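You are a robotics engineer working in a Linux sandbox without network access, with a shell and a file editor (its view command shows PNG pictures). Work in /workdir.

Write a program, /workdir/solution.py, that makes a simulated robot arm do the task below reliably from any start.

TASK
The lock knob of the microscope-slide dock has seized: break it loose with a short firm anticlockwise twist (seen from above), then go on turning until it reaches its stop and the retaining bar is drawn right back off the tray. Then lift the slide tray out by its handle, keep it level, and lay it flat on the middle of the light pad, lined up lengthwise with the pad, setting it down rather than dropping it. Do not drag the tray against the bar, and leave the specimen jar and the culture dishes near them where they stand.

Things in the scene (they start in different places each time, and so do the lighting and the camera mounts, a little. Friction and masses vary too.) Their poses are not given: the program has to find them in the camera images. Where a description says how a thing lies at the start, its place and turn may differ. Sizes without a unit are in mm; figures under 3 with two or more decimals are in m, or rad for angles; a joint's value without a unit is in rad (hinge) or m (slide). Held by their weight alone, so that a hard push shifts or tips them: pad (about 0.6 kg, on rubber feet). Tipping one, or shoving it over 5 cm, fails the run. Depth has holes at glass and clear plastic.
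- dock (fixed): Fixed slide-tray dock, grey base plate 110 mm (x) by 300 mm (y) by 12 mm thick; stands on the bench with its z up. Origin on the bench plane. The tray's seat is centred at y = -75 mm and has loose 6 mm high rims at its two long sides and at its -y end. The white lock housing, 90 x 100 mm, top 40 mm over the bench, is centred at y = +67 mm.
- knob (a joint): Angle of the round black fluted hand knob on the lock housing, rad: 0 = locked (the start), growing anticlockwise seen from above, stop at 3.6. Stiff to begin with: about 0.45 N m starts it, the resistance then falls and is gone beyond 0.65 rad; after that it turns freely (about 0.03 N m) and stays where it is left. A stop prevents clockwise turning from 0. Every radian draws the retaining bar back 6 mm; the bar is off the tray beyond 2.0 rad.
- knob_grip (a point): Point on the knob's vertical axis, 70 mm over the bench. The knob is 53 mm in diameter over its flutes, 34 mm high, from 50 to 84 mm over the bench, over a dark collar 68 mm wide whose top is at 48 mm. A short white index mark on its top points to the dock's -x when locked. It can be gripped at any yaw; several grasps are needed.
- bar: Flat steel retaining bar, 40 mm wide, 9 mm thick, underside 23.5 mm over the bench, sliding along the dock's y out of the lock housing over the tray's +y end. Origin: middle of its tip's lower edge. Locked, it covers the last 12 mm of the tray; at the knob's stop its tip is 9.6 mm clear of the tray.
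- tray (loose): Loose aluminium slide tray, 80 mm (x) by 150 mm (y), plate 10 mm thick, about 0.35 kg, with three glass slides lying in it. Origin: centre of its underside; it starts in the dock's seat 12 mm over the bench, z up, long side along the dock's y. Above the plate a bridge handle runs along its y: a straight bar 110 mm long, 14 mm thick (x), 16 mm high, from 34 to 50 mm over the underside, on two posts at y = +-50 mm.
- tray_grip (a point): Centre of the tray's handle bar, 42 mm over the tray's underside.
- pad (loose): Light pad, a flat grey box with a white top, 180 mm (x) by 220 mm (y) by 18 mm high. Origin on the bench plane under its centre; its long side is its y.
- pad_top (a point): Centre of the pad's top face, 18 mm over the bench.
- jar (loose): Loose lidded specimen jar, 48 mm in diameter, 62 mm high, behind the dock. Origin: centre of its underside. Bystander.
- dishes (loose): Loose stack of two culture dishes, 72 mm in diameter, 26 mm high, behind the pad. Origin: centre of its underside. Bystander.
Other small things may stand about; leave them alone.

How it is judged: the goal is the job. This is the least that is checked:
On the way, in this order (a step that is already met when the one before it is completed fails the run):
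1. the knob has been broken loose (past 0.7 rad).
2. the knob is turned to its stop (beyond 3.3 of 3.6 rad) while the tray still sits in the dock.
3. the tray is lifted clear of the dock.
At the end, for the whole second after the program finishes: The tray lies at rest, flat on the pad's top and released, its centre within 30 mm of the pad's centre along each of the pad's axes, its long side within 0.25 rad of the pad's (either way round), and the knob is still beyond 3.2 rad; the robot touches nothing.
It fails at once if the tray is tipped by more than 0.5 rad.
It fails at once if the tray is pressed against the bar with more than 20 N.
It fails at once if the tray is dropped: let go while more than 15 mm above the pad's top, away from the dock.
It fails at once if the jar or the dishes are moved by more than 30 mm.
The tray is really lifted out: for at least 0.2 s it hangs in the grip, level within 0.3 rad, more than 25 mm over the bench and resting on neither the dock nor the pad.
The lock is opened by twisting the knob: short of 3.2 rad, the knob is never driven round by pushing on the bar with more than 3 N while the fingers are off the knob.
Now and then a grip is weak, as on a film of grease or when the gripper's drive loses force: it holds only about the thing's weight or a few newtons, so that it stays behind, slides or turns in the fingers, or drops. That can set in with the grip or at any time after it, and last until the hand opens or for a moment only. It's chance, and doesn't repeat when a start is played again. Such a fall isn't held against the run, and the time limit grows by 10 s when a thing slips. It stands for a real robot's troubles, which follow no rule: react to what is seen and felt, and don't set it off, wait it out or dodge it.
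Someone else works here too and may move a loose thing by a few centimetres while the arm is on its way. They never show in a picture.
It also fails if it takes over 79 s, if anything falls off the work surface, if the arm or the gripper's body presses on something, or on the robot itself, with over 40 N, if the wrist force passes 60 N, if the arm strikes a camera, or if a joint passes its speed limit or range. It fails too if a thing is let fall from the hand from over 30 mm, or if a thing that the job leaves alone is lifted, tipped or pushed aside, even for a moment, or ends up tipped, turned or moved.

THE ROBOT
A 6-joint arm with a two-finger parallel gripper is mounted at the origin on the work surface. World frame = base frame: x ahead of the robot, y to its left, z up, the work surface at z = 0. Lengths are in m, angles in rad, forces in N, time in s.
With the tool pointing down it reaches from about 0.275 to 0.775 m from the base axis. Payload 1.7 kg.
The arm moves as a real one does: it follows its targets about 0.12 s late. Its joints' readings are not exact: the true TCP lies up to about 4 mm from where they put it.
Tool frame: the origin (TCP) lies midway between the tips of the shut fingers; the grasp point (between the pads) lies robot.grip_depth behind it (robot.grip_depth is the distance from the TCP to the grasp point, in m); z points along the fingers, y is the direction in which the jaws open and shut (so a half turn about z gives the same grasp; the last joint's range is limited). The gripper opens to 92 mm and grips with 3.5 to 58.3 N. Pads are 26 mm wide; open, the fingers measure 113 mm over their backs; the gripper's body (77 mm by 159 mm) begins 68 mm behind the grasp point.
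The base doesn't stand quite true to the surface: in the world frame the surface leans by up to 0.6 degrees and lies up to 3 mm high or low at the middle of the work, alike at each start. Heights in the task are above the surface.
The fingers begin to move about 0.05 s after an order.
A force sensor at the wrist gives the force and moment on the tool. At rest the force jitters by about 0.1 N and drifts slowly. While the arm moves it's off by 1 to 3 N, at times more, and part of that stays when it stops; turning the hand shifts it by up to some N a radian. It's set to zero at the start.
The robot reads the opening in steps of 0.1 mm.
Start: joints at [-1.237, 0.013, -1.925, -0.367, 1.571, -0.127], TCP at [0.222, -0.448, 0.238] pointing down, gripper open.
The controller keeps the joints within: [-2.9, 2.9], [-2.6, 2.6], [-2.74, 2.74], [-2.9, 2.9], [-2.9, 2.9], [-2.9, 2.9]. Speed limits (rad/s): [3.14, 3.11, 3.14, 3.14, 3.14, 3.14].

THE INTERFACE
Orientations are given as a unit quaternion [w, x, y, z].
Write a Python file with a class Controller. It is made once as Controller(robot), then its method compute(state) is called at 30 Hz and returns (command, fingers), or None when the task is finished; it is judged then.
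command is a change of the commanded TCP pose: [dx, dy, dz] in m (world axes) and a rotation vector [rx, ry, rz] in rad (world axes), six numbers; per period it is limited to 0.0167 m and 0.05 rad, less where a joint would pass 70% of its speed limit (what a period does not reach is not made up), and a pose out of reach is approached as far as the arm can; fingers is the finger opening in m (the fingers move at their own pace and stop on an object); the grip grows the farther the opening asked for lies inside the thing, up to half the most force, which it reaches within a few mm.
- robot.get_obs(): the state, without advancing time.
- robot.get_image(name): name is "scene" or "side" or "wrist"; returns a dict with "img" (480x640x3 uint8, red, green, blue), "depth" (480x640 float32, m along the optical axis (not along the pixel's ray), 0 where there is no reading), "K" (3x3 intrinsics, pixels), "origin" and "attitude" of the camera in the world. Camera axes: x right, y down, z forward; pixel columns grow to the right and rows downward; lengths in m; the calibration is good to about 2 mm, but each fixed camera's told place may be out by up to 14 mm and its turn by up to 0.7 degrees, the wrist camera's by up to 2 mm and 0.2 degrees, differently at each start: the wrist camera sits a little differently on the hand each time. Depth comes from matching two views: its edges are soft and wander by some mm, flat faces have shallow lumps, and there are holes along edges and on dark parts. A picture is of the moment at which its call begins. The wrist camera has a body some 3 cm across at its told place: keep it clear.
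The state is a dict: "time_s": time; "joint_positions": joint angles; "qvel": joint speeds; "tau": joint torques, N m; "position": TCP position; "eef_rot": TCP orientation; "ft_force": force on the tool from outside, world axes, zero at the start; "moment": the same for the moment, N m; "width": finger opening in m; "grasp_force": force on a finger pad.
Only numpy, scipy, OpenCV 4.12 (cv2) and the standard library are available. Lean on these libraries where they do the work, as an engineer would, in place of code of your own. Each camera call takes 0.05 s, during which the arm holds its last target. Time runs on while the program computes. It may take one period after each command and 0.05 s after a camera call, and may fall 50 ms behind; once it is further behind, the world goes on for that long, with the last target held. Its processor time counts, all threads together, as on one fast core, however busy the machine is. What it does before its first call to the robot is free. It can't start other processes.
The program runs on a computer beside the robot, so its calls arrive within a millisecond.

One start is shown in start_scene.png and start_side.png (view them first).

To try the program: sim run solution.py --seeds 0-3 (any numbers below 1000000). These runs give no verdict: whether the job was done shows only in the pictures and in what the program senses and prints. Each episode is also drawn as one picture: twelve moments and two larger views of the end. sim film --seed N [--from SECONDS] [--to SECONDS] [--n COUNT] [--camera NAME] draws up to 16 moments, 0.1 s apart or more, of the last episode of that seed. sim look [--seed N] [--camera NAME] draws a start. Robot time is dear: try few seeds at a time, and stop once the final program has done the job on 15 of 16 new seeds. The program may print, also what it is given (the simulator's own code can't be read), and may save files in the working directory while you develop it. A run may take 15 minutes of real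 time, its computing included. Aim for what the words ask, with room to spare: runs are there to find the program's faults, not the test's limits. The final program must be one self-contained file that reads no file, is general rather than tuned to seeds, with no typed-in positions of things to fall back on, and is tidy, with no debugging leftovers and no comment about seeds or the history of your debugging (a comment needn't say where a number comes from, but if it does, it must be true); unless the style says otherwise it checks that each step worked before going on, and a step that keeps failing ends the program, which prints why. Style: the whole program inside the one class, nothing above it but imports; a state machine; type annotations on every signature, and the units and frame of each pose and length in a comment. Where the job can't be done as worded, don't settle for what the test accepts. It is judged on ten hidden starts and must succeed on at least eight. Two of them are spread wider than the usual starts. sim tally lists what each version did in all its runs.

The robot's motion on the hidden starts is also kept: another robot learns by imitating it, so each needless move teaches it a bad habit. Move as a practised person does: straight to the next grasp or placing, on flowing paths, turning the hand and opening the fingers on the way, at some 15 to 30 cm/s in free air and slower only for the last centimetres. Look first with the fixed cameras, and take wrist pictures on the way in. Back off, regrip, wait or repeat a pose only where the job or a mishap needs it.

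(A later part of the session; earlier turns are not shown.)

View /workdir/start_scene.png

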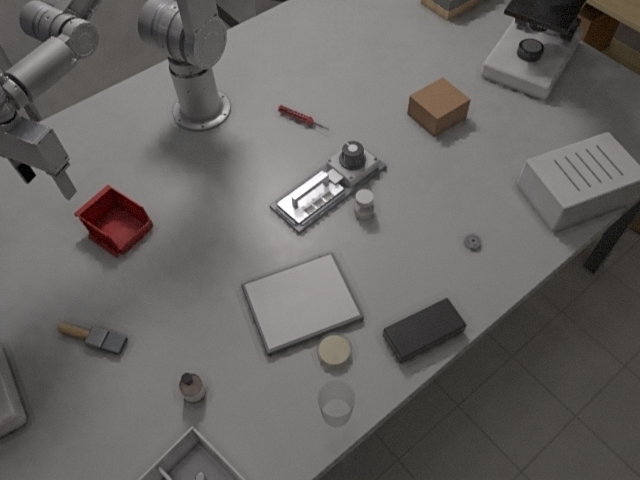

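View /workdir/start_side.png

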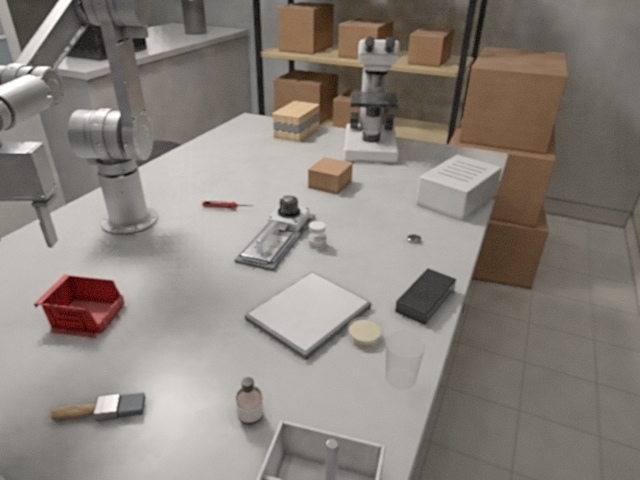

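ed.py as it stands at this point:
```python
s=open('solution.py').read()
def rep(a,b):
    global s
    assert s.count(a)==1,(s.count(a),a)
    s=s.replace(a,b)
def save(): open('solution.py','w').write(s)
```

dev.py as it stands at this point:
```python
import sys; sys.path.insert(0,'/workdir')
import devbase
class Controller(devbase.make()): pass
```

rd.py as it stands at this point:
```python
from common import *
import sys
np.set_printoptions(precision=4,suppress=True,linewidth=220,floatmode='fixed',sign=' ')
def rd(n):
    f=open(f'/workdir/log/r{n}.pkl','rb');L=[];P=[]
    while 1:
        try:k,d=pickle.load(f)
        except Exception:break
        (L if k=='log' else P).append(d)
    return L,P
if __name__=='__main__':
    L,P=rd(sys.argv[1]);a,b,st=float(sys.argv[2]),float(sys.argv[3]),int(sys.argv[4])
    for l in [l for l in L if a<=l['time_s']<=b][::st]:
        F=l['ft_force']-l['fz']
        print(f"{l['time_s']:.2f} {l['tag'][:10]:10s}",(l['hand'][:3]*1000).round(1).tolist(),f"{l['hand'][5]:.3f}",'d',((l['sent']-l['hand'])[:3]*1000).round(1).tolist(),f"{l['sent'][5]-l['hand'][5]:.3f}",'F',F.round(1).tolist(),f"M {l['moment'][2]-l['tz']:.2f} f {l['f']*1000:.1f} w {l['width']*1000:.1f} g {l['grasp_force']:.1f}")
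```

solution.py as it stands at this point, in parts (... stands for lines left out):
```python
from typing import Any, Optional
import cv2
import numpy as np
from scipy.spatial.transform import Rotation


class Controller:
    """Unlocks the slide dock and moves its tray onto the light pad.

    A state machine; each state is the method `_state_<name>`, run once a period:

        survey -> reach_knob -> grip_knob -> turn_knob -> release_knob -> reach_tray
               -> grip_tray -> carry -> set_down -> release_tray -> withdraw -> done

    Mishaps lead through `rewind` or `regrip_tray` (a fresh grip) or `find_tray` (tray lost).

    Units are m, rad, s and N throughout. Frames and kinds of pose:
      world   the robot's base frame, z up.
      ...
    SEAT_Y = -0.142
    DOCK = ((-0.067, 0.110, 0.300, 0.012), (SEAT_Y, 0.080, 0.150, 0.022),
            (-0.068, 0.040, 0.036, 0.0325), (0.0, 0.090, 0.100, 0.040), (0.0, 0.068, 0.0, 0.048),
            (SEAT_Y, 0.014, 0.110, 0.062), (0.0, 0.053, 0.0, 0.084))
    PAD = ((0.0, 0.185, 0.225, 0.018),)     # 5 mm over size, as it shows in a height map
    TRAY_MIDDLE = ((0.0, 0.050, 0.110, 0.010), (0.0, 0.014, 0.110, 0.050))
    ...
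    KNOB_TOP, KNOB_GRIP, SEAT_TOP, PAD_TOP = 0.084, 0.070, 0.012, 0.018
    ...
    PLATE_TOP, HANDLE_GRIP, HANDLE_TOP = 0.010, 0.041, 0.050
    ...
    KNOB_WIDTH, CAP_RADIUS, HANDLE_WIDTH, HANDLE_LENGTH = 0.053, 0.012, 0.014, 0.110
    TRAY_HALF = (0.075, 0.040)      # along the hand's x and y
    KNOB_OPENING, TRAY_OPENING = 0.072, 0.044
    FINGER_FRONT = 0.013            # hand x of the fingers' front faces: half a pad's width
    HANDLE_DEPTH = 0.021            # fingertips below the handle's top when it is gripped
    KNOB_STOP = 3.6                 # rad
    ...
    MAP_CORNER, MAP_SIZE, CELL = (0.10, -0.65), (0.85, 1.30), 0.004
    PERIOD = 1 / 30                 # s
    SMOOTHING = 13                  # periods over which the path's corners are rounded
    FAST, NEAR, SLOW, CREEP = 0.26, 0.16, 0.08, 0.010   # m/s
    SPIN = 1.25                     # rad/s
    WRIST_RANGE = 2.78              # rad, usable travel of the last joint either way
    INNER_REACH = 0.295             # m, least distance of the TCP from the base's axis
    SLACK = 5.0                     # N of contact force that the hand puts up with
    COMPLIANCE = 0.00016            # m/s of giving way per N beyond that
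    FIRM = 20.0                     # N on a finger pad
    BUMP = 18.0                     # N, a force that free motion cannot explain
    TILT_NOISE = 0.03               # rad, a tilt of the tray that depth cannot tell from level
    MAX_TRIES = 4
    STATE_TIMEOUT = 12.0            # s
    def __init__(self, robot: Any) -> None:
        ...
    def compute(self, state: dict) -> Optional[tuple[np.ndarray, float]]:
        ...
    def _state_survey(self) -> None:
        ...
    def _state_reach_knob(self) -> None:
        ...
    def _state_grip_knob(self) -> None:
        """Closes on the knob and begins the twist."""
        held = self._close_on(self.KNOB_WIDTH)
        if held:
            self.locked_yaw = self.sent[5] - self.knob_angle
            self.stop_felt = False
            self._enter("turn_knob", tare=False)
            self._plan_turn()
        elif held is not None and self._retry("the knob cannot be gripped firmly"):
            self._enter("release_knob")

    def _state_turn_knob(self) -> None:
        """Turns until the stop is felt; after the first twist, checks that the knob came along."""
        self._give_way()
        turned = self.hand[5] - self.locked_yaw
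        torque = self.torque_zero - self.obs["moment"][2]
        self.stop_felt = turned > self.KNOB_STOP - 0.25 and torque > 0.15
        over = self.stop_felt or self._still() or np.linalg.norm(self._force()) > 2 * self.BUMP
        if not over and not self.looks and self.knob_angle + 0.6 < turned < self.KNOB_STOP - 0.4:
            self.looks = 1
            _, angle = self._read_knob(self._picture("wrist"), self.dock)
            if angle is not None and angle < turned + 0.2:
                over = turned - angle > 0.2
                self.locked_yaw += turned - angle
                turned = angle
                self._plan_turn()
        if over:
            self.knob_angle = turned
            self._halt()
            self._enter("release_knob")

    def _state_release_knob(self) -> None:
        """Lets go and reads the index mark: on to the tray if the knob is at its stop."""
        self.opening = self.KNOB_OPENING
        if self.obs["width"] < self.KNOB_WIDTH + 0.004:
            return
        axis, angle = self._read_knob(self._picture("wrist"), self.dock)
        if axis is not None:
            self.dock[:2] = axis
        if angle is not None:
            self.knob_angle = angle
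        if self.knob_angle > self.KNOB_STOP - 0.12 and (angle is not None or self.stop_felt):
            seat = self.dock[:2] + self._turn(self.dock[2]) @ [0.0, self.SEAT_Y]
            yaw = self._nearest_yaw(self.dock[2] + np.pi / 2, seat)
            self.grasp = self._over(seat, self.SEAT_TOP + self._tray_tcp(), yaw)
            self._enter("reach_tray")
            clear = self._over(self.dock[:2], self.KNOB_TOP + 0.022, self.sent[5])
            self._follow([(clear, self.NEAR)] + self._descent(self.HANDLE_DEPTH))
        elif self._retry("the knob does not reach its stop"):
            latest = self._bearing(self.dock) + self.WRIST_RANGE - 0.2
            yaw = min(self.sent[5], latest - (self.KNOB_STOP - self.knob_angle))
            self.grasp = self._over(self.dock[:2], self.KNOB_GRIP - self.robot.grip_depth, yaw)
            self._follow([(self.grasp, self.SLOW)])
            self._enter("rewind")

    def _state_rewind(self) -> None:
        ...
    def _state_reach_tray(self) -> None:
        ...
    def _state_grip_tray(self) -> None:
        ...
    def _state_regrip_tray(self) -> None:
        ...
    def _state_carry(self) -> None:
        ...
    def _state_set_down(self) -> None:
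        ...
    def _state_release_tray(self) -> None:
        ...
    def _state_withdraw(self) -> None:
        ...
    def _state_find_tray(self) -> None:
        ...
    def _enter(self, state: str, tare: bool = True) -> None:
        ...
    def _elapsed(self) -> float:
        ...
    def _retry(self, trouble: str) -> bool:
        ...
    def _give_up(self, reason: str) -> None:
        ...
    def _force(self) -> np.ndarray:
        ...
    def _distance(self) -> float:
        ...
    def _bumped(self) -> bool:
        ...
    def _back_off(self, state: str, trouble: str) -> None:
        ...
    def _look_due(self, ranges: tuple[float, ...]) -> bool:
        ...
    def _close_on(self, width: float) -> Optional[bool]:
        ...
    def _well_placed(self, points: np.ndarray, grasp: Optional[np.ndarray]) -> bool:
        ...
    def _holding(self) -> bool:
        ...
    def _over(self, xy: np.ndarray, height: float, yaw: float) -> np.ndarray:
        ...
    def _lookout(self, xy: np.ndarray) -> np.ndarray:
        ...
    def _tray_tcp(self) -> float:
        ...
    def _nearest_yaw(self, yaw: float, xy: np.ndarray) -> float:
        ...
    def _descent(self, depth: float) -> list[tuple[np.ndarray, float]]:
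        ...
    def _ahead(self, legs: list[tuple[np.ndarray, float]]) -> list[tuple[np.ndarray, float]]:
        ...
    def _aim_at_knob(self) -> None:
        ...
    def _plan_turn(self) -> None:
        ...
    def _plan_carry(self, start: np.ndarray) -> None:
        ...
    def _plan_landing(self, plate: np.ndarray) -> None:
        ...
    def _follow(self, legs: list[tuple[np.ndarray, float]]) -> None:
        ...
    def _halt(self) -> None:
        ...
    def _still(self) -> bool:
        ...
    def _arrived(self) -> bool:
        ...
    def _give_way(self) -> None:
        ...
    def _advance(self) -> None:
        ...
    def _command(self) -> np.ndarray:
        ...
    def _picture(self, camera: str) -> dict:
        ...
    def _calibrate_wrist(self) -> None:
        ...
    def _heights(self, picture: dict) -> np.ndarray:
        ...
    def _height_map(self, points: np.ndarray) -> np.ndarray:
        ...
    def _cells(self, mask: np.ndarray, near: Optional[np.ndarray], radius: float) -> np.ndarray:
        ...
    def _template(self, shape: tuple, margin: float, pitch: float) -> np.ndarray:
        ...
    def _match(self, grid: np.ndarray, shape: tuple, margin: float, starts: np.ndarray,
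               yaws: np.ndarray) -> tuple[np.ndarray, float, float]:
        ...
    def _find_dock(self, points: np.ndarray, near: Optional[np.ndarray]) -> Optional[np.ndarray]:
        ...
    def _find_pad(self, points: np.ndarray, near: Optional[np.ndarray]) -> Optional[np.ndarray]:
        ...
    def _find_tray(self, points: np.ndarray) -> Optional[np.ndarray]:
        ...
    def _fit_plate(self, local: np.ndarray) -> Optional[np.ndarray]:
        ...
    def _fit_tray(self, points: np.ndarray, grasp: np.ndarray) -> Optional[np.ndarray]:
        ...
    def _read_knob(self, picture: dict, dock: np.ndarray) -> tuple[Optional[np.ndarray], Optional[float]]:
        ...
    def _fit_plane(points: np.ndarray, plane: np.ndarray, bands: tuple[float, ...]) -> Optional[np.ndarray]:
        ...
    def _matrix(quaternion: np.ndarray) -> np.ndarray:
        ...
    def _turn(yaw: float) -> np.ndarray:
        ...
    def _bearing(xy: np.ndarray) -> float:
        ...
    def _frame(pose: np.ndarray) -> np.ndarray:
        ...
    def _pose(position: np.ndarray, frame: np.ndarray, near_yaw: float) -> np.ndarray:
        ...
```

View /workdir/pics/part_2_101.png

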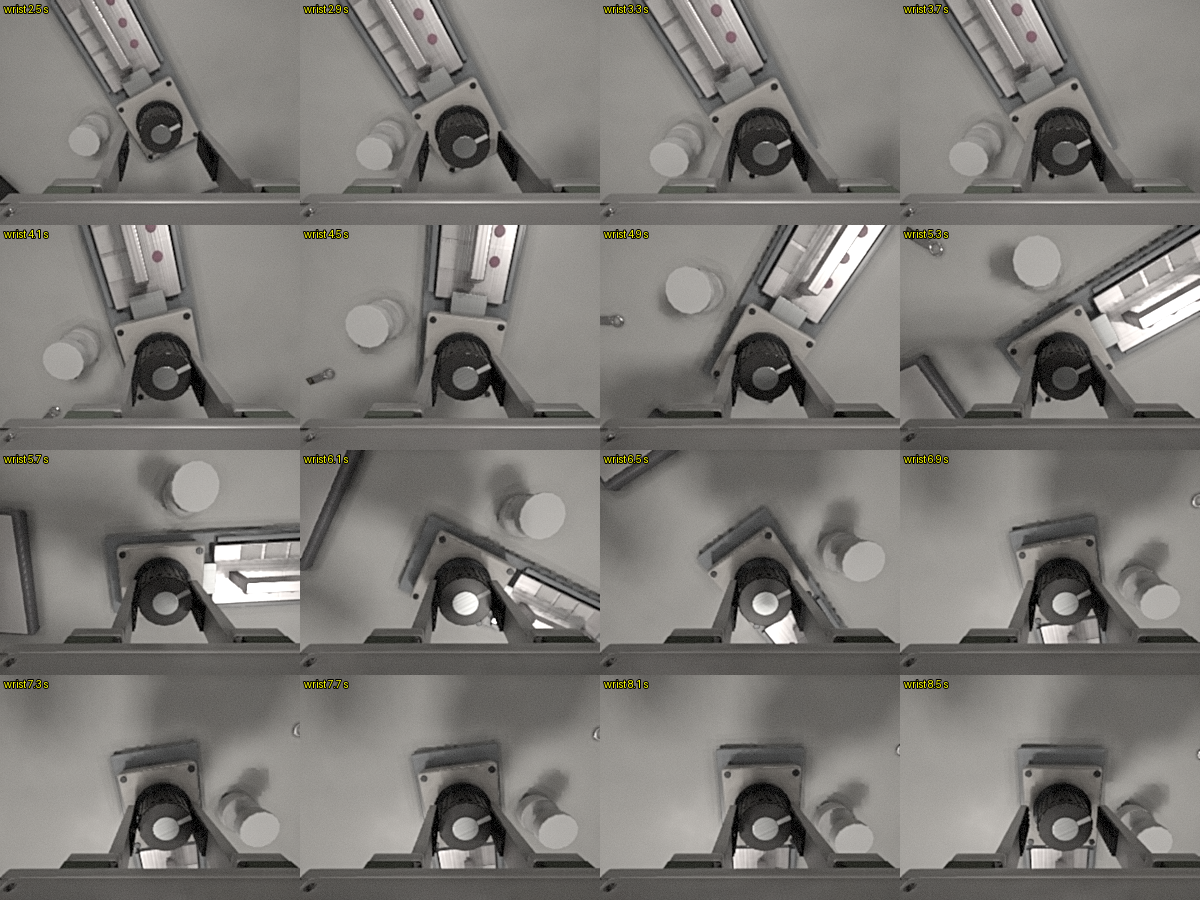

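```bash
cd /workdir; python3 - <<'E'
from ed import *
rep('''        self.stop_felt = turned > self.KNOB_STOP - 0.25 and torque > 0.15
''','''        near_stop = turned > self.KNOB_STOP - 0.12
        if not near_stop:
            self.torque_zero -= 0.3 * torque    # the sensor's zero wanders as the hand turns
        self.stop_felt = near_stop and torque > 0.2
''')
save()
E
sim run dev.py --seeds 101 | cut -c1-110; python3 - <<'E'
from rd import *
L,P=rd(15);L=[l for l in L if l['tag'] in('grip_knob','turn_knob','release_knob')]
for l in L[::4]+L[-12:]: print(round(l['time_s'],2),l['tag'],round(l['hand'][5]-L[0]['hand'][5],3),'M',round(l['moment'][2],3),'zero',round(l['tz'],3),l['ft_force'].round(1),l['grasp_force'])
E
```

```text
seed 101: ran (15.85 s)
  peaks (forces smoothed over 0.04 s; joint_speed as a share of its limit): {'wrist_N': 16.56, 'joint_speed': 
  printed:
    log 15
       0.00 dock [ 0.5152 -0.0694  0.0064] [0.35 0.9 ]
       0.00 pad [ 0.5126  0.2188 -0.0948] [0.18 1.  ]
    0.00 reach_knob [ 0.2223 -0.4475  0.2379  0.0012  0.0004 -1.1101]
       1.87 dock [ 0.5126 -0.0732  0.0664] [0.23 0.75]
       1.87 knob [ 0.5134 -0.0676] 0.003 hand -1.812
       2.38 dock [ 0.5142 -0.0668  0.0664] [0.22 0.82]
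       2.38 knob [ 0.5138 -0.0676] 0.003 hand -2.006
    3.10 grip_knob [ 0.5138 -0.0676  0.0598 -0.0138 -0.003  -2.0228]
    3.50 turn_knob [ 0.5138 -0.0676  0.0599 -0.0138 -0.003  -2.0226]
       4.50 knob [ 0.5138 -0.0672] 0.632 hand 0.62
    7.38 release_knob [ 0.5133 -0.0679  0.0609 -0.0138 -0.003   1.5949]
       7.52 knob [ 0.5138 -0.0676] 3.599 hand 3.628
    7.52 reach_tray [ 0.5133 -0.0679  0.0609 -0.0138 -0.003   1.5949]
       8.57 tray [ 0.5212 -0.209   0.0444 -0.0165 -0.0008  1.6297] prior [ 0.5232 -0.2093  0.0448 -0.0138 -0.0
    9.38 grip_tray [ 0.5212 -0.209   0.0445 -0.0165 -0.0008  1.6297]
    9.75 carry [ 0.5212 -0.209   0.0445 -0.0165 -0.0008  1.6297]
       12.02 pad [ 0.517   0.2208 -0.0828] [0.11 0.54]
       12.37 pad [ 0.517   0.2194 -0.0688] [0.11 0.63]
       12.68 pad [ 0.517   0.2194 -0.0688] [0.1  0.55]
    13.10 set_down [ 0.517   0.2194  0.0487 -0.0107 -0.0035  1.502 ]
    13.57 release_tray [ 0.517   0.2194  0.046  -0.0107 -0.0035  1.502 ]
    13.73 withdraw [ 0.517   0.2194  0.0461 -0.0107 -0.0035  1.502 ]
       14.50 tray [ 0.5181  0.2193  0.0469 -0.0108 -0.0032  1.5045] prior [ 0.517   0.2194  0.046  -0.0107 -0.
       14.50 pad [ 0.5182  0.2194 -0.0828] [0.12 0.58]
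    14.50 done [ 0.517   0.2194  0.106  -0.0107 -0.0035  1.502 ]
seed 101 drawn, picture: /workdir/pics/film_37_101.png
1 run
3.1 grip_knob 0.0 M 0.032 zero 0.032 [ 1.7000  0.6000 -0.4000] 0.0
3.23 grip_knob -0.0 M 0.041 zero 0.032 [ 1.2000 -0.3000  0.2000] 0.0
3.37 grip_knob 0.0 M 0.043 zero 0.032 [ 1.7000  0.1000  0.2000] 0.0
3.5 turn_knob 0.001 M 0.073 zero 0.032 [-8.7000  2.6000  9.8000] 29.323646128177643
3.63 turn_knob 0.001 M 0.048 zero 0.053 [-7.0000  1.0000 10.1000] 29.152881503105164
3.77 turn_knob 0.021 M -0.017 zero 0.004 [-6.0000  1.4000 10.4000] 29.152345061302185
3.9 turn_knob 0.088 M -0.546 zero -0.363 [-5.5000  1.6000 10.1000] 29.151237308979034
4.03 turn_knob 0.197 M -0.42 zero -0.435 [-5.6000  1.7000 10.4000] 29.155945479869843
4.17 turn_knob 0.316 M -0.181 zero -0.294 [-4.0000 -0.2000 12.1000] 29.16361927986145
4.3 turn_knob 0.436 M 0.027 zero -0.092 [-4.1000  0.2000 11.6000] 29.166993498802185
4.43 turn_knob 0.558 M 0.208 zero 0.1 [-3.1000 -0.2000  9.7000] 29.162146747112274
4.62 turn_knob 0.715 M -0.037 zero 0.065 [ 1.1000 -0.6000  5.1000] 29.148618578910828
4.75 turn_knob 0.842 M -0.071 zero -0.033 [ 1.6000 -1.0000  4.4000] 29.1459059715271
4.88 turn_knob 1.002 M -0.061 zero -0.057 [ 2.9000 -0.4000  3.3000] 29.145170152187347
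5.02 turn_knob 1.167 M -0.088 zero -0.071 [ 3.4000 -1.2000  1.8000] 29.144923388957977
5.15 turn_knob 1.334 M -0.078 zero -0.075 [ 3.6000 -0.9000  0.5000] 29.144707918167114
5.28 turn_knob 1.501 M -0.097 zero -0.091 [ 4.4000 -1.2000  0.3000] 29.144785702228546
5.42 turn_knob 1.667 M -0.105 zero -0.1 [ 5.1000 -2.3000 -0.2000] 29.14481520652771
5.55 turn_knob 1.834 M -0.115 zero -0.11 [ 4.6000 -3.6000 -1.2000] 29.144794642925262
5.68 turn_knob 2.001 M -0.119 zero -0.116 [ 4.2000 -1.6000 -0.6000] 29.144616723060608
5.82 turn_knob 2.168 M -0.13 zero -0.13 [ 4.1000 -2.2000 -0.0000] 29.14473295211792
5.95 turn_knob 2.334 M -0.139 zero -0.136 [ 1.6000 -4.5000  1.3000] 29.144581854343414
6.08 turn_knob 2.501 M -0.144 zero -0.143 [ 2.0000 -3.1000  1.6000] 29.14493501186371
6.22 turn_knob 2.668 M -0.144 zero -0.145 [ 1.6000 -3.5000  1.1000] 29.144549667835236
6.35 turn_knob 2.835 M -0.131 zero -0.146 [ 1.7000 -3.6000  3.1000] 29.144920706748962
6.48 turn_knob 3.001 M -0.165 zero -0.155 [ 1.4000 -4.7000  2.6000] 29.145256876945496
6.62 turn_knob 3.168 M -0.158 zero -0.158 [-0.7000 -4.1000  3.7000] 29.14477050304413
6.75 turn_knob 3.333 M -0.15 zero -0.15 [-0.4000 -3.2000  5.4000] 29.145776331424713
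6.88 turn_knob 3.471 M -0.134 zero -0.149 [-1.9000 -3.5000  6.4000] 29.147856831550598
7.02 turn_knob 3.545 M -0.102 zero -0.149 [ 1.2000 -3.5000  2.1000] 29.149679839611053
7.15 turn_knob 3.576 M -0.08 zero -0.149 [ 9.9000 -7.6000 -7.1000] 29.15004014968872
7.28 turn_knob 3.594 M -0.069 zero -0.149 [12.4000 -7.6000 -9.9000] 29.151242673397064
7.42 release_knob 3.607 M -1.032 zero -0.611 [ 12.2000  -7.9000 -10.1000] 29.151417911052704
7.12 turn_knob 3.57 M -0.102 zero -0.149 [ 5.7000 -5.9000 -2.1000] 29.149944484233856
7.15 turn_knob 3.576 M -0.08 zero -0.149 [ 9.9000 -7.6000 -7.1000] 29.15004014968872
7.18 turn_knob 3.58 M -0.078 zero -0.149 [12.4000 -7.9000 -9.7000] 29.151510894298553
7.22 turn_knob 3.585 M -0.084 zero -0.149 [ 12.7000  -7.8000 -10.1000] 29.151193499565125
7.25 turn_knob 3.589 M -0.077 zero -0.149 [12.8000 -8.0000 -9.9000] 29.151102304458618
7.28 turn_knob 3.594 M -0.069 zero -0.149 [12.4000 -7.6000 -9.9000] 29.151242673397064
7.32 turn_knob 3.598 M -0.072 zero -0.149 [12.3000 -7.8000 -9.7000] 29.15125608444214
7.35 turn_knob 3.602 M -0.188 zero -0.149 [ 11.9000  -7.7000 -10.1000] 29.151694178581238
7.38 release_knob 3.604 M -0.611 zero -0.611 [ 12.2000  -7.7000 -10.1000] 29.151187241077423
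7.42 release_knob 3.607 M -1.032 zero -0.611 [ 12.2000  -7.9000 -10.1000] 29.151417911052704
7.45 release_knob 3.609 M -1.392 zero -0.611 [ 12.4000  -7.6000 -10.3000] 29.15125608444214
7.48 release_knob 3.615 M -0.062 zero -0.611 [ 0.1000 -4.6000 -0.3000] 0.0
```

```bash
cd /workdir; python3 - <<'E'
from ed import *
rep('''        if self.knob_angle > self.KNOB_STOP - 0.12 and (angle is not None or self.stop_felt):
''','''        seen_at_stop = angle is not None and angle > self.KNOB_STOP - 0.06
        if seen_at_stop or (self.stop_felt and self.knob_angle > self.KNOB_STOP - 0.15):
''')
save()
E
sed -n '335,$p' solution.py; sim run solution.py --seeds 200-207
```

```text
        elif self._retry("the tray cannot be found"):
            self._follow([(self.sent + [0, 0, 0.06, 0, 0, 0], self.NEAR)])

    # ------------------------------------------------------------------ bookkeeping and checks

    def _enter(self, state: str, tare: bool = True) -> None:
        """Changes state; `tare` takes the present wrist force as the new zero."""
        self.state = state
        self.since = self.next_look = self.obs["time_s"]
        self.looks = 0
        if tare:
            self.force_zero = np.array(self.obs["ft_force"])
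            self.torque_zero = self.obs["moment"][2]

    def _elapsed(self) -> float:
        """Time spent in this state, s."""
        return self.obs["time_s"] - self.since

    def _retry(self, trouble: str) -> bool:
        """Counts a failure; ends the program and returns False when it keeps happening."""
        self.failures[trouble] = self.failures.get(trouble, 0) + 1
        if self.failures[trouble] > self.MAX_TRIES:
            self._give_up(trouble)
            return False
        print(f"{self.obs['time_s']:.1f} s: {trouble}; trying again.")
        return True

    def _give_up(self, reason: str) -> None:
        """Ends the program and says why."""
        print(f"Giving up: {reason}.")
        self.state = "done"

    def _force(self) -> np.ndarray:
        """Force on the tool since the last tare, N, world axes."""
        return self.obs["ft_force"] - self.force_zero

    def _distance(self) -> float:
        """How far the TCP still is from the grasp or the landing, m."""
        return float(np.linalg.norm(self.hand[:3] - self.grasp[:3]))

    def _bumped(self) -> bool:
        """Whether the hand has run into something."""
        return self._elapsed() > 0.5 and np.linalg.norm(self._force()) > self.BUMP

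    def _back_off(self, state: str, trouble: str) -> None:
        """Lifts the empty hand off whatever it touched and goes on with `state`."""
        self._halt()
        if self._retry(trouble):
            self._follow([(self.hand + [0, 0, 0.04, 0, 0, 0], self.NEAR)])
            self._enter(state, tare=False)
            self.next_look += 0.6

    def _look_due(self, ranges: tuple[float, ...]) -> bool:
        """Whether the next picture is due; `ranges` gives each one's distance from the goal, m."""
        if self.looks >= len(ranges) or self.obs["time_s"] < self.next_look:
            return False
        if self._distance() > ranges[self.looks] and not self._still():
            return False
        self.next_look = self.obs["time_s"] + 0.2
        return True

    def _close_on(self, width: float) -> Optional[bool]:
        """Closes gently on a thing `width` m wide: None while closing, then whether it is held."""
        self._give_way()
        self.opening = min(self.opening, width + 0.004)
        firmest = width - 0.009
        if self.obs["width"] > self.opening + 0.005 and self.obs["grasp_force"] < 1.0:
            return None
        if np.linalg.norm(self._force()) > 25.0:
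            return None
        if self.obs["grasp_force"] > self.FIRM and abs(self.obs["width"] - width) < 0.006:
            self.opening = firmest
            return True
        if self.opening <= firmest:
            return False
        self.opening = max(self.opening - 0.03 * self.PERIOD, firmest)
        return None

    def _well_placed(self, points: np.ndarray, grasp: Optional[np.ndarray]) -> bool:
        """Whether the tray, given by its grasp pose, lies flat, centred and lined up on the pad.

        `points` are a wrist picture's world x, y and height (m), in which the pad is found afresh.
        """
        if grasp is None or np.linalg.norm(grasp[:2] - self.pad[:2]) > 0.08:
            return False
        pad = self._find_pad(points, self.pad)
        if pad is not None:
            self.pad = pad
        error = grasp - self._over(self.pad[:2], self.PAD_TOP + self._tray_tcp(), self.pad[2] + np.pi / 2)
        return bool(np.linalg.norm(error[:2]) < 0.02 and abs(error[2]) < 0.005
                    and np.linalg.norm(error[3:5]) < 0.05 and abs(np.sin(error[5])) < 0.15)

    def _holding(self) -> bool:
        """Whether the shut fingers still have the handle between them."""
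        return self.obs["width"] > self.HANDLE_WIDTH - 0.004

    # ------------------------------------------------------------------ planning

    def _over(self, xy: np.ndarray, height: float, yaw: float) -> np.ndarray:
        """Pose square to the bench, with the TCP `height` m over the world point xy."""
        a, b, c = self.bench
        return np.array([xy[0], xy[1], a * xy[0] + b * xy[1] + c + height, b, -a, yaw])

    def _lookout(self, xy: np.ndarray) -> np.ndarray:
        """Pose over the world point xy (m), no lower than the hand is and clear of the knob."""
        pose = self._over(xy, self.KNOB_TOP + 0.018, self.sent[5])
        pose[2] = max(pose[2], self.sent[2])
        return pose

    def _tray_tcp(self) -> float:
        """Height of the TCP over the tray's underside when the handle is gripped, m."""
        return self.HANDLE_GRIP - self.robot.grip_depth

    def _nearest_yaw(self, yaw: float, xy: np.ndarray) -> float:
        """The world yaw, modulo a half turn, nearest the hand's that the wrist reaches at xy."""
        options = yaw + np.pi * np.arange(-3, 4)
        options = options[np.abs(options - self._bearing(xy)) < self.WRIST_RANGE]
        return float(options[np.argmin(np.abs(options - self.sent[5]))])

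    def _descent(self, depth: float) -> list[tuple[np.ndarray, float]]:
        """Legs down to self.grasp, where the fingertips end `depth` m below the thing's top.

        They stop short of the thing until the wrist camera has seen it.
        """
        up = np.r_[self._frame(self.grasp)[:, 2], 0.0, 0.0, 0.0]
        legs = [(self.grasp + up * (depth + 0.040), self.FAST),
                (self.grasp + up * (depth + 0.012), self.NEAR)]
        if self.looks:
            legs = self._ahead(legs) + [(self.grasp, self.SLOW)]
        return legs

    def _ahead(self, legs: list[tuple[np.ndarray, float]]) -> list[tuple[np.ndarray, float]]:
        """Drops those legs of a descent that the path is already below."""
        tip = self.trail[-1]
        return [leg for leg in legs
                if leg[0][2] < tip[2] or np.linalg.norm(leg[0][:2] - tip[:2]) > 0.02]

    def _aim_at_knob(self) -> None:
        """Heads for the grasp from which one sweep of the wrist ends lined up with the handle.

        The way there bows outwards if a straight one would pass too near the robot's base.
        """
        bearing = self._bearing(self.dock)
        yaw = self.dock[2] + np.pi / 2 - self.KNOB_STOP
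        yaw = np.clip(yaw, bearing - self.WRIST_RANGE, bearing + self.WRIST_RANGE - self.KNOB_STOP - 0.3)
        tip_height = self.KNOB_GRIP - self.robot.grip_depth
        self.grasp = self._over(self.dock[:2], tip_height, self.grasp[5] if self.looks else yaw)
        legs = self._descent(self.KNOB_TOP - tip_height)
        line = np.linspace(self.trail[-1], legs[0][0], 21)[1:-1]
        closest = line[np.argmin(np.linalg.norm(line[:, :2], axis=1))]
        radius = np.linalg.norm(closest[:2])
        if not self.looks and radius < self.INNER_REACH:
            closest[:2] *= (self.INNER_REACH + 0.01) / radius
            legs.insert(0, (closest, self.FAST))
        self._follow(legs)

    def _plan_turn(self) -> None:
        """A firm twist, a free sweep, and a slow run on to the stop."""
        self.legs = []
        limit = self._bearing(self.dock) + self.WRIST_RANGE
        for angle, spin in ((0.7, 0.9), (self.KNOB_STOP - 0.04, self.SPIN), (self.KNOB_STOP + 0.1, 0.12)):
            pose = np.r_[self.trail[-1, :5], min(self.locked_yaw + angle, limit)]
            if pose[5] > self.trail[-1, 5]:
                self.legs.append((pose, self.SLOW, spin))

    def _plan_carry(self, start: np.ndarray) -> None:
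        """Straight up from the pose `start`, then the lowest arch that clears all on the way."""
        yaw = self._nearest_yaw(self.pad[2] + np.pi / 2, self.pad[:2])
        line = np.linspace(start, self._over(self.pad[:2], self.PAD_TOP + self._tray_tcp(), yaw), 21)
        offsets = np.abs((self.clutter[:, :2] - start[:2]) @ self._turn(start[5]))
        others = self.clutter[(offsets > np.add(self.TRAY_HALF, 0.012)).any(axis=1)]
        for pose in line:
            offsets = np.abs((others[:, :2] - pose[:2]) @ self._turn(pose[5]))
            below = others[(offsets < np.add(self.TRAY_HALF, 0.03)).all(axis=1), 2]
            top = max(np.sort(below)[-5] if len(below) > 5 else 0.0, 0.035)
            pose[:] = self._over(pose[:2], top + 0.022 + self._tray_tcp(), pose[5])
        line[0, 2] = max(line[:6, 2].max(), start[2] + 0.03)
        legs = [(start, self.SLOW), (start + [0, 0, 0.012, 0, 0, 0], self.SLOW), (line[0], self.NEAR)]
        at = 0
        while at < len(line) - 1:
            slopes = (line[at + 1:, 2] - line[at, 2]) / np.arange(1, len(line) - at)
            at += 1 + int(np.flatnonzero(slopes > slopes.max() - 1e-4)[-1])
            legs.append((line[at], self.FAST))
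        self.grasp = line[-1].copy()
        self._follow(legs)

    def _plan_landing(self, plate: np.ndarray) -> None:
        """Re-aims the carry to end with the tray level, 2 mm over the pad's middle.

        `plate` is the plane of the held tray's plate in the hand frame.
        """
        yaw = self._nearest_yaw(self.pad[2] + np.pi / 2, self.pad[:2])
        goal = self._over(self.pad[:2], self.PAD_TOP + self.PLATE_TOP - plate[2] + 0.002, yaw)
        if np.hypot(*plate[:2]) > self.TILT_NOISE:
            goal[3:5] -= self._turn(yaw) @ [plate[1], -plate[0]]
        arch = [(pose, speed) for pose, speed, _ in self.legs
                if np.linalg.norm(pose[:2] - self.grasp[:2]) > 0.001]
        self.grasp = goal
        drop = [(goal + [0, 0, 0.037, 0, 0, 0], self.FAST), (goal + [0, 0, 0.012, 0, 0, 0], self.NEAR)]
        self._follow(arch + self._ahead(drop) + [(goal, self.SLOW / 2)])

    # ------------------------------------------------------------------ motion

    def _follow(self, legs: list[tuple[np.ndarray, float]]) -> None:
        """Replaces the rest of the path by straight legs, each (pose, speed in m/s)."""
        self.legs = [(pose.copy(), speed, self.SPIN) for pose, speed in legs]

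    def _halt(self) -> None:
        """Ends the path at the pose commanded so far."""
        self.legs = []
        self.trail = np.tile(self.sent, (self.SMOOTHING, 1))

    def _still(self) -> bool:
        """Whether the whole path has been sent and the arm has come to rest."""
        return (not self.legs and np.abs(self.trail[-1] - self.sent).max() < 3e-4
                and np.abs(self.obs["qvel"]).max() < 0.04)

    def _arrived(self) -> bool:
        """Whether the hand is at the path's end; makes up any motion that the arm left out."""
        if self.legs:
            return False
        goal = self.trail[-1].copy()
        error = np.abs(goal - self.hand)
        if error[:2].max() < 0.0012 and error[2] < 0.0025 and error[3:].max() < 0.015:
            return True
        if self._still() and error[:3].max() < 0.0035 and error[3:].max() < 0.015:
            return True     # joint friction holds the arm this far off
        if self._still() and np.abs(self.obs["qvel"]).max() < 0.004:
            self.sent = self.hand.copy()
            self._halt()
            self._follow([(goal, self.SLOW)])
        return False

    def _give_way(self) -> None:
        """Shifts the whole path along the contact force, so that the hand centres on what it holds."""
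        force = self._force()
        excess = force * (1.0 - self.SLACK / max(np.linalg.norm(force), self.SLACK))
        shift = np.r_[excess * self.COMPLIANCE * self.PERIOD, 0.0, 0.0, 0.0]
        self.trail += shift
        self.legs = [(pose + shift, speed, spin) for pose, speed, spin in self.legs]

    def _advance(self) -> None:
        """Moves one period along the unrounded path."""
        tip, left = self.trail[-1], self.PERIOD
        while self.legs and left > 0.0:
            pose, speed, spin = self.legs[0]
            gap = pose - tip
            needs = max(np.linalg.norm(gap[:3]) / speed, np.linalg.norm(gap[3:]) / spin)
            if needs > left:
                tip = tip + gap * left / needs
            else:
                tip = self.legs.pop(0)[0]
            left -= needs
        self.trail = np.vstack([self.trail[1:], tip])

    def _command(self) -> np.ndarray:
        """Step from the pose sent so far towards the rounded path: m and rad, world axes."""
        self._advance()
        step = self.window @ self.trail / self.window.sum() - self.sent
        swing = self._bearing(self.sent + step) - self._bearing(self.sent)
        step /= max(1.0, np.linalg.norm(step[:3]) / 0.013, np.linalg.norm(step[3:]) / 0.049,
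                    abs(step[5] - swing) / 0.065)
        turn = Rotation.from_matrix(self._frame(self.sent + step) @ self._frame(self.sent).T)
        self.sent = self.sent + step
        return np.r_[step[:3], turn.as_rotvec()]

    # ------------------------------------------------------------------ perception

    def _picture(self, camera: str) -> dict:
        """A picture with "points" added: its depth readings in the world, m, less the gripper."""
        picture = dict(self.robot.get_image(camera))
        picture["axes"] = self._matrix(picture["attitude"])
        stride = 2 if camera == "wrist" else 1
        frame = self._frame(self.hand)
        if camera == "wrist":
            picture["origin"] = picture["origin"] - frame @ self.mount_error
        depth = picture["depth"][::stride, ::stride]
        lens = picture["K"]
        u = (np.arange(0, 640, stride) - lens[0, 2]) / lens[0, 0]
        v = (np.arange(0, 480, stride) - lens[1, 2]) / lens[1, 1]
        cloud = np.dstack([depth * u, depth * v[:, None], depth]).reshape(-1, 3)
        cloud = cloud @ picture["axes"].T + picture["origin"]
        keep = depth.ravel() > 0
        if camera == "wrist":
            local = (cloud - self.hand[:3]) @ frame
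            outward = np.abs(local[:, 1]) - self.obs["width"] / 2
            finger = (local[:, 2] > -0.004) & (np.abs(local[:, 0]) < 0.02) & (np.abs(outward - 0.01) < 0.013)
            gripper = keep & (finger | (local[:, 2] > 0.06))
            picture["fingers"] = local[keep & finger]
            gripper = cv2.dilate(gripper.reshape(depth.shape).astype(np.uint8), np.ones((7, 7), np.uint8))
            keep &= gripper.ravel() == 0
        cell = cloud[:, :2] - self.MAP_CORNER
        keep &= ((cell > 0) & (cell < self.MAP_SIZE)).all(axis=1)
        picture["points"] = cloud[keep & (cloud[:, 2] > -0.06) & (cloud[:, 2] < 0.2)]
        picture["camera"] = camera
        return picture

    def _calibrate_wrist(self) -> None:
        """Finds how the wrist camera sits on the hand from where it sees the open fingers."""
        fingers = self._picture("wrist")["fingers"]
< truncated lines 301-309 >
..., m. A wrist picture updates the bench."""
        points = picture["points"].copy()
        sample = points[::23]
        if picture["camera"] == "wrist":
            level = np.percentile(sample[:, 2] - sample[:, :2] @ self.bench[:2], 10)
            plane = self._fit_plane(sample, np.r_[self.bench[:2], level], (0.007, 0.004, 0.002))
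            self.bench = plane = self.bench if plane is None else plane
        else:
            plane = self._fit_plane(sample, np.r_[0.0, 0.0, np.median(sample[:, 2])], (0.02, 0.01, 0.005, 0.004))
            plane = self.bench if plane is None else plane
        points[:, 2] -= points[:, :2] @ plane[:2] + plane[2]
        return points

    def _height_map(self, points: np.ndarray) -> np.ndarray:
        """Greatest height in each cell, m (rows along world x); -1 where nothing was seen."""
        shape = (np.divide(self.MAP_SIZE, self.CELL) + 1).astype(int)
        index = ((points[:, :2] - self.MAP_CORNER) / self.CELL).astype(int)
        grid = np.full(shape[0] * shape[1], -1.0, np.float32)
        np.maximum.at(grid, index[:, 0] * shape[1] + index[:, 1], points[:, 2].astype(np.float32))
        grid = grid.reshape(shape)
        return np.where(grid > -1, grid, cv2.medianBlur(grid, 3))

    def _cells(self, mask: np.ndarray, near: Optional[np.ndarray], radius: float) -> np.ndarray:
        """World x, y of every other marked map cell, within `radius` m of `near` if that is given."""
        xy = (np.argwhere(mask[::2, ::2]) * 2 + 0.5) * self.CELL + self.MAP_CORNER
        return xy if near is None else xy[np.linalg.norm(xy - near[:2], axis=1) < radius]

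    def _template(self, shape: tuple, margin: float, pitch: float) -> np.ndarray:
        """Samples (x, y, height) of a shape and of `margin` m of bench round it; m, its own frame."""
        centre, size_x, size_y, _ = shape[0]
        xs, ys = (np.linspace(-half, half, 2 * int(half / pitch) + 1)
                  for half in (size_x / 2 + margin - 0.001, size_y / 2 + margin - 0.001))
        x, y = (axis.ravel() for axis in np.meshgrid(xs, ys + centre))
        height = np.zeros_like(x)
        for centre, size_x, size_y, top in shape:
            if size_y:
                height[(np.abs(x) < size_x / 2) & (np.abs(y - centre) < size_y / 2)] = top
            else:
                height[np.hypot(x, y - centre) < size_x / 2] = top
        return np.c_[x, y, height].astype(np.float32)

    def _match(self, grid: np.ndarray, shape: tuple, margin: float, starts: np.ndarray,
               yaws: np.ndarray) -> tuple[np.ndarray, float, float]:
        """Best place of a shape in a height map, searched from each world x, y and yaw given.

        Also returns its misfit (0 to 1) and the share of the shape that was seen.
        """
        if not len(starts):
            return np.zeros(3), 1.0, 0.0
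        places = np.c_[np.repeat(starts, len(yaws), axis=0), np.tile(yaws, len(starts))]
        steps = (np.indices((5, 5, 5)).reshape(3, -1).T - 2) * [0.004, 0.004, 0.04]
        for pitch, shrink in ((0.013, 1.3), (0.007, 1.0), (0.006, 0.35), (0.004, 0.0)):
            x, y, height = self._template(shape, margin, pitch).T
            corner = ((places[:, :2] - self.MAP_CORNER) / self.CELL - 0.5).astype(np.float32)
            cos, sin = ((f(places[:, 2:]) / self.CELL).astype(np.float32) for f in (np.cos, np.sin))
            found = cv2.remap(grid, corner[:, 1:] + sin * x + cos * y, corner[:, :1] + cos * x - sin * y,
                              cv2.INTER_NEAREST, borderValue=-1.0)
            seen = found > -0.5
            misfit = np.minimum(np.abs(found - height) / 0.018, 1.0)
            best = int(np.argmin(((misfit - 0.6) * seen).sum(axis=1)))
            place = places[best]
            places = place + steps * shrink
        return place, float(misfit[best, seen[best]].mean()) if seen[best].any() else 1.0, float(seen[best].mean())

    def _find_dock(self, points: np.ndarray, near: Optional[np.ndarray]) -> Optional[np.ndarray]:
        """Place of the dock (origin on the knob's axis), anywhere or close to the place `near`."""
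        grid = self._height_map(points)
        tops = np.abs(grid - self.KNOB_TOP) < 0.014
        if near is None:
            tall = (grid > self.KNOB_GRIP).astype(np.uint8)
            tall = cv2.morphologyEx(tall, cv2.MORPH_CLOSE, np.ones((3, 3), np.uint8))
            count, labels, stats, _ = cv2.connectedComponentsWithStats(tall)
            size = stats[:, cv2.CC_STAT_AREA] * self.CELL ** 2 / (np.pi * self.KNOB_WIDTH ** 2 / 4)
            searches = [self._cells(tops & (labels == i), None, 0.0) for i in range(1, count) if 0.4 < size[i] < 2.5]
            yaws = np.arange(-np.pi, np.pi, 0.2)
        else:
            searches, yaws = [self._cells(tops, near, 0.06)], near[2] + np.array([-0.1, 0.0, 0.1])
        best, least = None, 0.5
        for starts in searches:
            place, misfit, seen = self._match(grid, self.DOCK, 0.015, starts, yaws)
            if misfit < least and seen > 0.35:
                best, least = place, misfit
        return best

    def _find_pad(self, points: np.ndarray, near: Optional[np.ndarray]) -> Optional[np.ndarray]:
        """Place of the pad, anywhere or within a few centimetres of the place `near`."""
        grid = self._height_map(points[points[:, 2] < self.PAD_TOP + 0.007])
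        if near is None:
            filled = cv2.blur((grid > self.PAD_TOP / 2).astype(np.float32), (35, 35))
            starts, yaws = self._cells(filled > 0.85 * filled.max(), None, 0.0), np.arange(-np.pi / 2, np.pi / 2, 0.2)
        else:
            starts = near[:2] + (np.indices((17, 17)).reshape(2, -1).T - 8) * 0.011
            yaws = near[2] + np.arange(-3, 4) * 0.13
        place, misfit, seen = self._match(grid, self.PAD, 0.0, starts[:900], yaws)
        return place if misfit < 0.35 and seen > 0.2 else None

    def _find_tray(self, points: np.ndarray) -> Optional[np.ndarray]:
        """Rough grasp pose for a tray that lies near the hand, on the bench or on something low."""
        grid = self._height_map(points)
        best, least = None, 0.5
        for base in np.arange(0.0, 0.045, 0.008):
            shape = tuple((y, size_x, size_y, top + base) for y, size_x, size_y, top in self.TRAY_MIDDLE)
            starts = self._cells(np.abs(grid - self.HANDLE_TOP - base) < 0.005, self.hand, 0.2)
            place, misfit, seen = self._match(grid, shape, 0.0, starts[:900], np.arange(0.0, np.pi, 0.15))
            if misfit < least and seen > 0.3:
                yaw = self._nearest_yaw(place[2] + np.pi / 2, place[:2])
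                best, least = self._over(place[:2], base + self._tray_tcp(), yaw), misfit
        return best

    def _fit_plate(self, local: np.ndarray) -> Optional[np.ndarray]:
        """Plane of the tray's plate, from points (m) in the hand frame of a grasp on its handle."""
        usual = self.PLATE_TOP - self._tray_tcp()
        plate = local[(np.abs(local[:, 0]) < 0.062) & (np.abs(np.abs(local[:, 1]) - 0.024) < 0.011)
                      & (np.abs(local[:, 2] - usual) < 0.028)]
        if len(plate) < 60:
            return None
        return self._fit_plane(plate, np.array([0, 0, np.median(plate[:, 2])]), (0.012, 0.006, 0.003, 0.0015))

    def _fit_tray(self, points: np.ndarray, grasp: np.ndarray) -> Optional[np.ndarray]:
        """Refines a grasp pose on the tray's handle from world points, m."""
        points = points[np.linalg.norm(points[:, :2] - grasp[:2], axis=1) < 0.11]
        view = self.hand[:3] + self._frame(self.hand) @ [0.025, 0.0, 0.0]
        for _ in range(2):
            frame = self._frame(grasp)
            local = (points - grasp[:3]) @ frame
            plate = self._fit_plate(local)
            if plate is None:
                return None
            normal = np.r_[-plate[:2], 1.0] / np.hypot(1.0, np.hypot(*plate[:2]))
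            rise = local @ normal - plate[2] * normal[2] + self.PLATE_TOP
            bar = local[(np.abs(rise - self.HANDLE_TOP) < 0.004) & (np.abs(local[:, 0]) < 0.08)
                        & (np.abs(local[:, 1]) < 0.02)]
            if len(bar) < 60:
                return None
            along = np.linalg.eigh(np.cov(bar.T))[1][:, 2]
            across = np.cross(normal, along * np.sign(along[0]))
            across /= np.linalg.norm(across)
            axes = np.c_[np.cross(across, normal), across, normal]
            low, middle, high = np.percentile(bar @ axes, (1, 50, 99), axis=0)
            length, width = (high - low)[:2]
            tcp = np.r_[(low + high)[:2] / 2, middle[2] - self.HANDLE_TOP + self._tray_tcp()]
            # Any part of the handle that is out of view lies away from the middle of the view.
            away = np.sign(tcp[0] - (view - grasp[:3]) @ frame @ axes[:, 0])
            if length < self.HANDLE_LENGTH - 0.006:
                tcp[0] += away * (self.HANDLE_LENGTH - length) / 2
            grasp = self._pose(grasp[:3] + frame @ axes @ tcp, frame @ axes, grasp[5])
        level = self._over(grasp[:2], 0.0, 0.0)[3:5]
        if np.linalg.norm(grasp[3:5] - level) < self.TILT_NOISE:
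            grasp[3:5] = level
        return grasp if 0.06 < length < 0.125 and 0.008 < width < 0.022 else None

    def _read_knob(self, picture: dict, dock: np.ndarray) -> tuple[Optional[np.ndarray], Optional[float]]:
        """The knob's axis (world x, y, m) from its light cap and its angle (rad) from its mark.

        Both are read in a view from straight above, rectified round the dock's place.
        """
        pixel, half = 0.0004, 80
        offsets = (np.indices((2 * half + 1,) * 2).transpose(1, 2, 0) - half) * pixel
        top = self._over(dock[:2], self.KNOB_TOP + 0.001, 0.0)[:3]
        rays = (np.dstack([offsets, offsets @ self.bench[:2]]) + top - picture["origin"]) @ picture["axes"]
        spots = (rays @ picture["K"].T / rays[..., 2:]).astype(np.float32)
        grey = cv2.cvtColor(picture["img"], cv2.COLOR_RGB2GRAY).astype(np.float32)
        view = cv2.remap(grey, spots[..., 0], spots[..., 1], cv2.INTER_LINEAR)

        radius = np.linalg.norm(offsets[40:-40, 40:-40], axis=2)
        cap = np.clip((self.CAP_RADIUS - radius) / 0.001 + 0.5, 0, 1).astype(np.float32)
        score = cv2.matchTemplate(view[20:-20, 20:-20], cap, cv2.TM_CCOEFF_NORMED)
        _, peak, _, (column, row) = cv2.minMaxLoc(score)
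        centre, axis = np.array([half, half]), None
        if peak > 0.6:
            centre = np.array([row, column]) + 60
            axis = dock[:2] + (centre - half) * pixel

        angles = np.radians(np.arange(360))
        radii = np.linspace(0.015, 0.022, 8)[:, None] / pixel
        ring = cv2.remap(view, (centre[1] + radii * np.sin(angles)).astype(np.float32),
                         (centre[0] + radii * np.cos(angles)).astype(np.float32), cv2.INTER_LINEAR)
        ring = np.median(ring, axis=0)
        ring = np.mean([np.roll(ring, shift) for shift in range(-4, 5)], axis=0)
        contrast = ring - np.maximum(np.roll(ring, 15), np.roll(ring, -15))
        if contrast.max() < 12.0:
            return axis, None
        mark = angles[np.argmax(contrast)]
        return axis, float((mark - dock[2] - np.pi + 1.0) % (2 * np.pi) - 1.0)

    # ------------------------------------------------------------------ geometry

    @staticmethod
    def _fit_plane(points: np.ndarray, plane: np.ndarray, bands: tuple[float, ...]) -> Optional[np.ndarray]:
        """Refits a plane to the points that lie within each of the narrowing bands (m) round it."""
        terms = np.c_[points[:, :2], np.ones(len(points))]
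        for band in bands:
            close = np.abs(points[:, 2] - terms @ plane) < band
            if close.sum() < 40:
                return None
            plane = np.linalg.lstsq(terms[close], points[close, 2], rcond=None)[0]
        return plane

    @staticmethod
    def _matrix(quaternion: np.ndarray) -> np.ndarray:
        """Rotation matrix of a quaternion [w, x, y, z]."""
        return Rotation.from_quat(np.roll(quaternion, -1)).as_matrix()

    @staticmethod
    def _turn(yaw: float) -> np.ndarray:
        """Plane rotation by `yaw` rad."""
        return np.array([[np.cos(yaw), -np.sin(yaw)], [np.sin(yaw), np.cos(yaw)]])

    @staticmethod
    def _bearing(xy: np.ndarray) -> float:
        """Direction of a world point from the robot's base, rad."""
        return float(np.arctan2(xy[1], xy[0]))

    @staticmethod
    def _frame(pose: np.ndarray) -> np.ndarray:
        """Axes of the hand frame in the world at a pose."""
        return (Rotation.from_rotvec([pose[3], pose[4], 0.0]) * Rotation.from_rotvec([0.0, 0.0, pose[5]])).as_matrix()

    @staticmethod
    def _pose(position: np.ndarray, frame: np.ndarray, near_yaw: float) -> np.ndarray:
        """Pose from a world position (m) and hand axes, with its yaw within pi of `near_yaw`."""
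        lean = np.arccos(np.clip(frame[2, 2], -1.0, 1.0))
        tilt = np.array([-frame[1, 2], frame[0, 2], 0.0]) / np.sinc(lean / np.pi)
        level = Rotation.from_rotvec(-tilt).apply(frame[:, 0])
        yaw = near_yaw + (np.arctan2(level[1], level[0]) - near_yaw + np.pi) % (2 * np.pi) - np.pi
        return np.r_[position, tilt[:2], yaw]
seed 200: ran (16.75 s, 0.05 s of it while the program computed)
  peaks (forces smoothed over 0.04 s; joint_speed as a share of its limit): {'wrist_N': 9.96, 'joint_speed': 0.39}
seed 201: ran (16.73 s)
  peaks (forces smoothed over 0.04 s; joint_speed as a share of its limit): {'wrist_N': 11.82, 'joint_speed': 0.39}
seed 202: ran (16.55 s, 0.07 s of it while the program computed)
  peaks (forces smoothed over 0.04 s; joint_speed as a share of its limit): {'wrist_N': 10.19, 'joint_speed': 0.4}
seed 203: ran (16.62 s, 0.07 s of it while the program computed)
  peaks (forces smoothed over 0.04 s; joint_speed as a share of its limit): {'wrist_N': 18.66, 'joint_speed': 0.39}
seed 204: ran (16.87 s, 0.05 s of it while the program computed)
  peaks (forces smoothed over 0.04 s; joint_speed as a share of its limit): {'wrist_N': 22.07, 'joint_speed': 0.39}
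seed 205: ran (16.02 s)
  peaks (forces smoothed over 0.04 s; joint_speed as a share of its limit): {'wrist_N': 21.64, 'joint_speed': 0.39}
seed 206: ran (16.3 s)
  peaks (forces smoothed over 0.04 s; joint_speed as a share of its limit): {'wrist_N': 19.66, 'joint_speed': 0.39}
seed 207: ran (16.43 s, 0.05 s of it while the program computed)
  peaks (forces smoothed over 0.04 s; joint_speed as a share of its limit): {'wrist_N': 22.96, 'joint_speed': 0.39}
seed 200 drawn, picture: /workdir/pics/film_45_200.png
seed 201 drawn, picture: /workdir/pics/film_45_201.png
seed 202 drawn, picture: /workdir/pics/film_45_202.png
seed 203 drawn, picture: /workdir/pics/film_45_203.png
seed 204 drawn, picture: /workdir/pics/film_45_204.png
seed 205 drawn, picture: /workdir/pics/film_45_205.png
seed 206 drawn, picture: /workdir/pics/film_45_206.png
seed 207 drawn, picture: /workdir/pics/film_45_207.png
8 run
```

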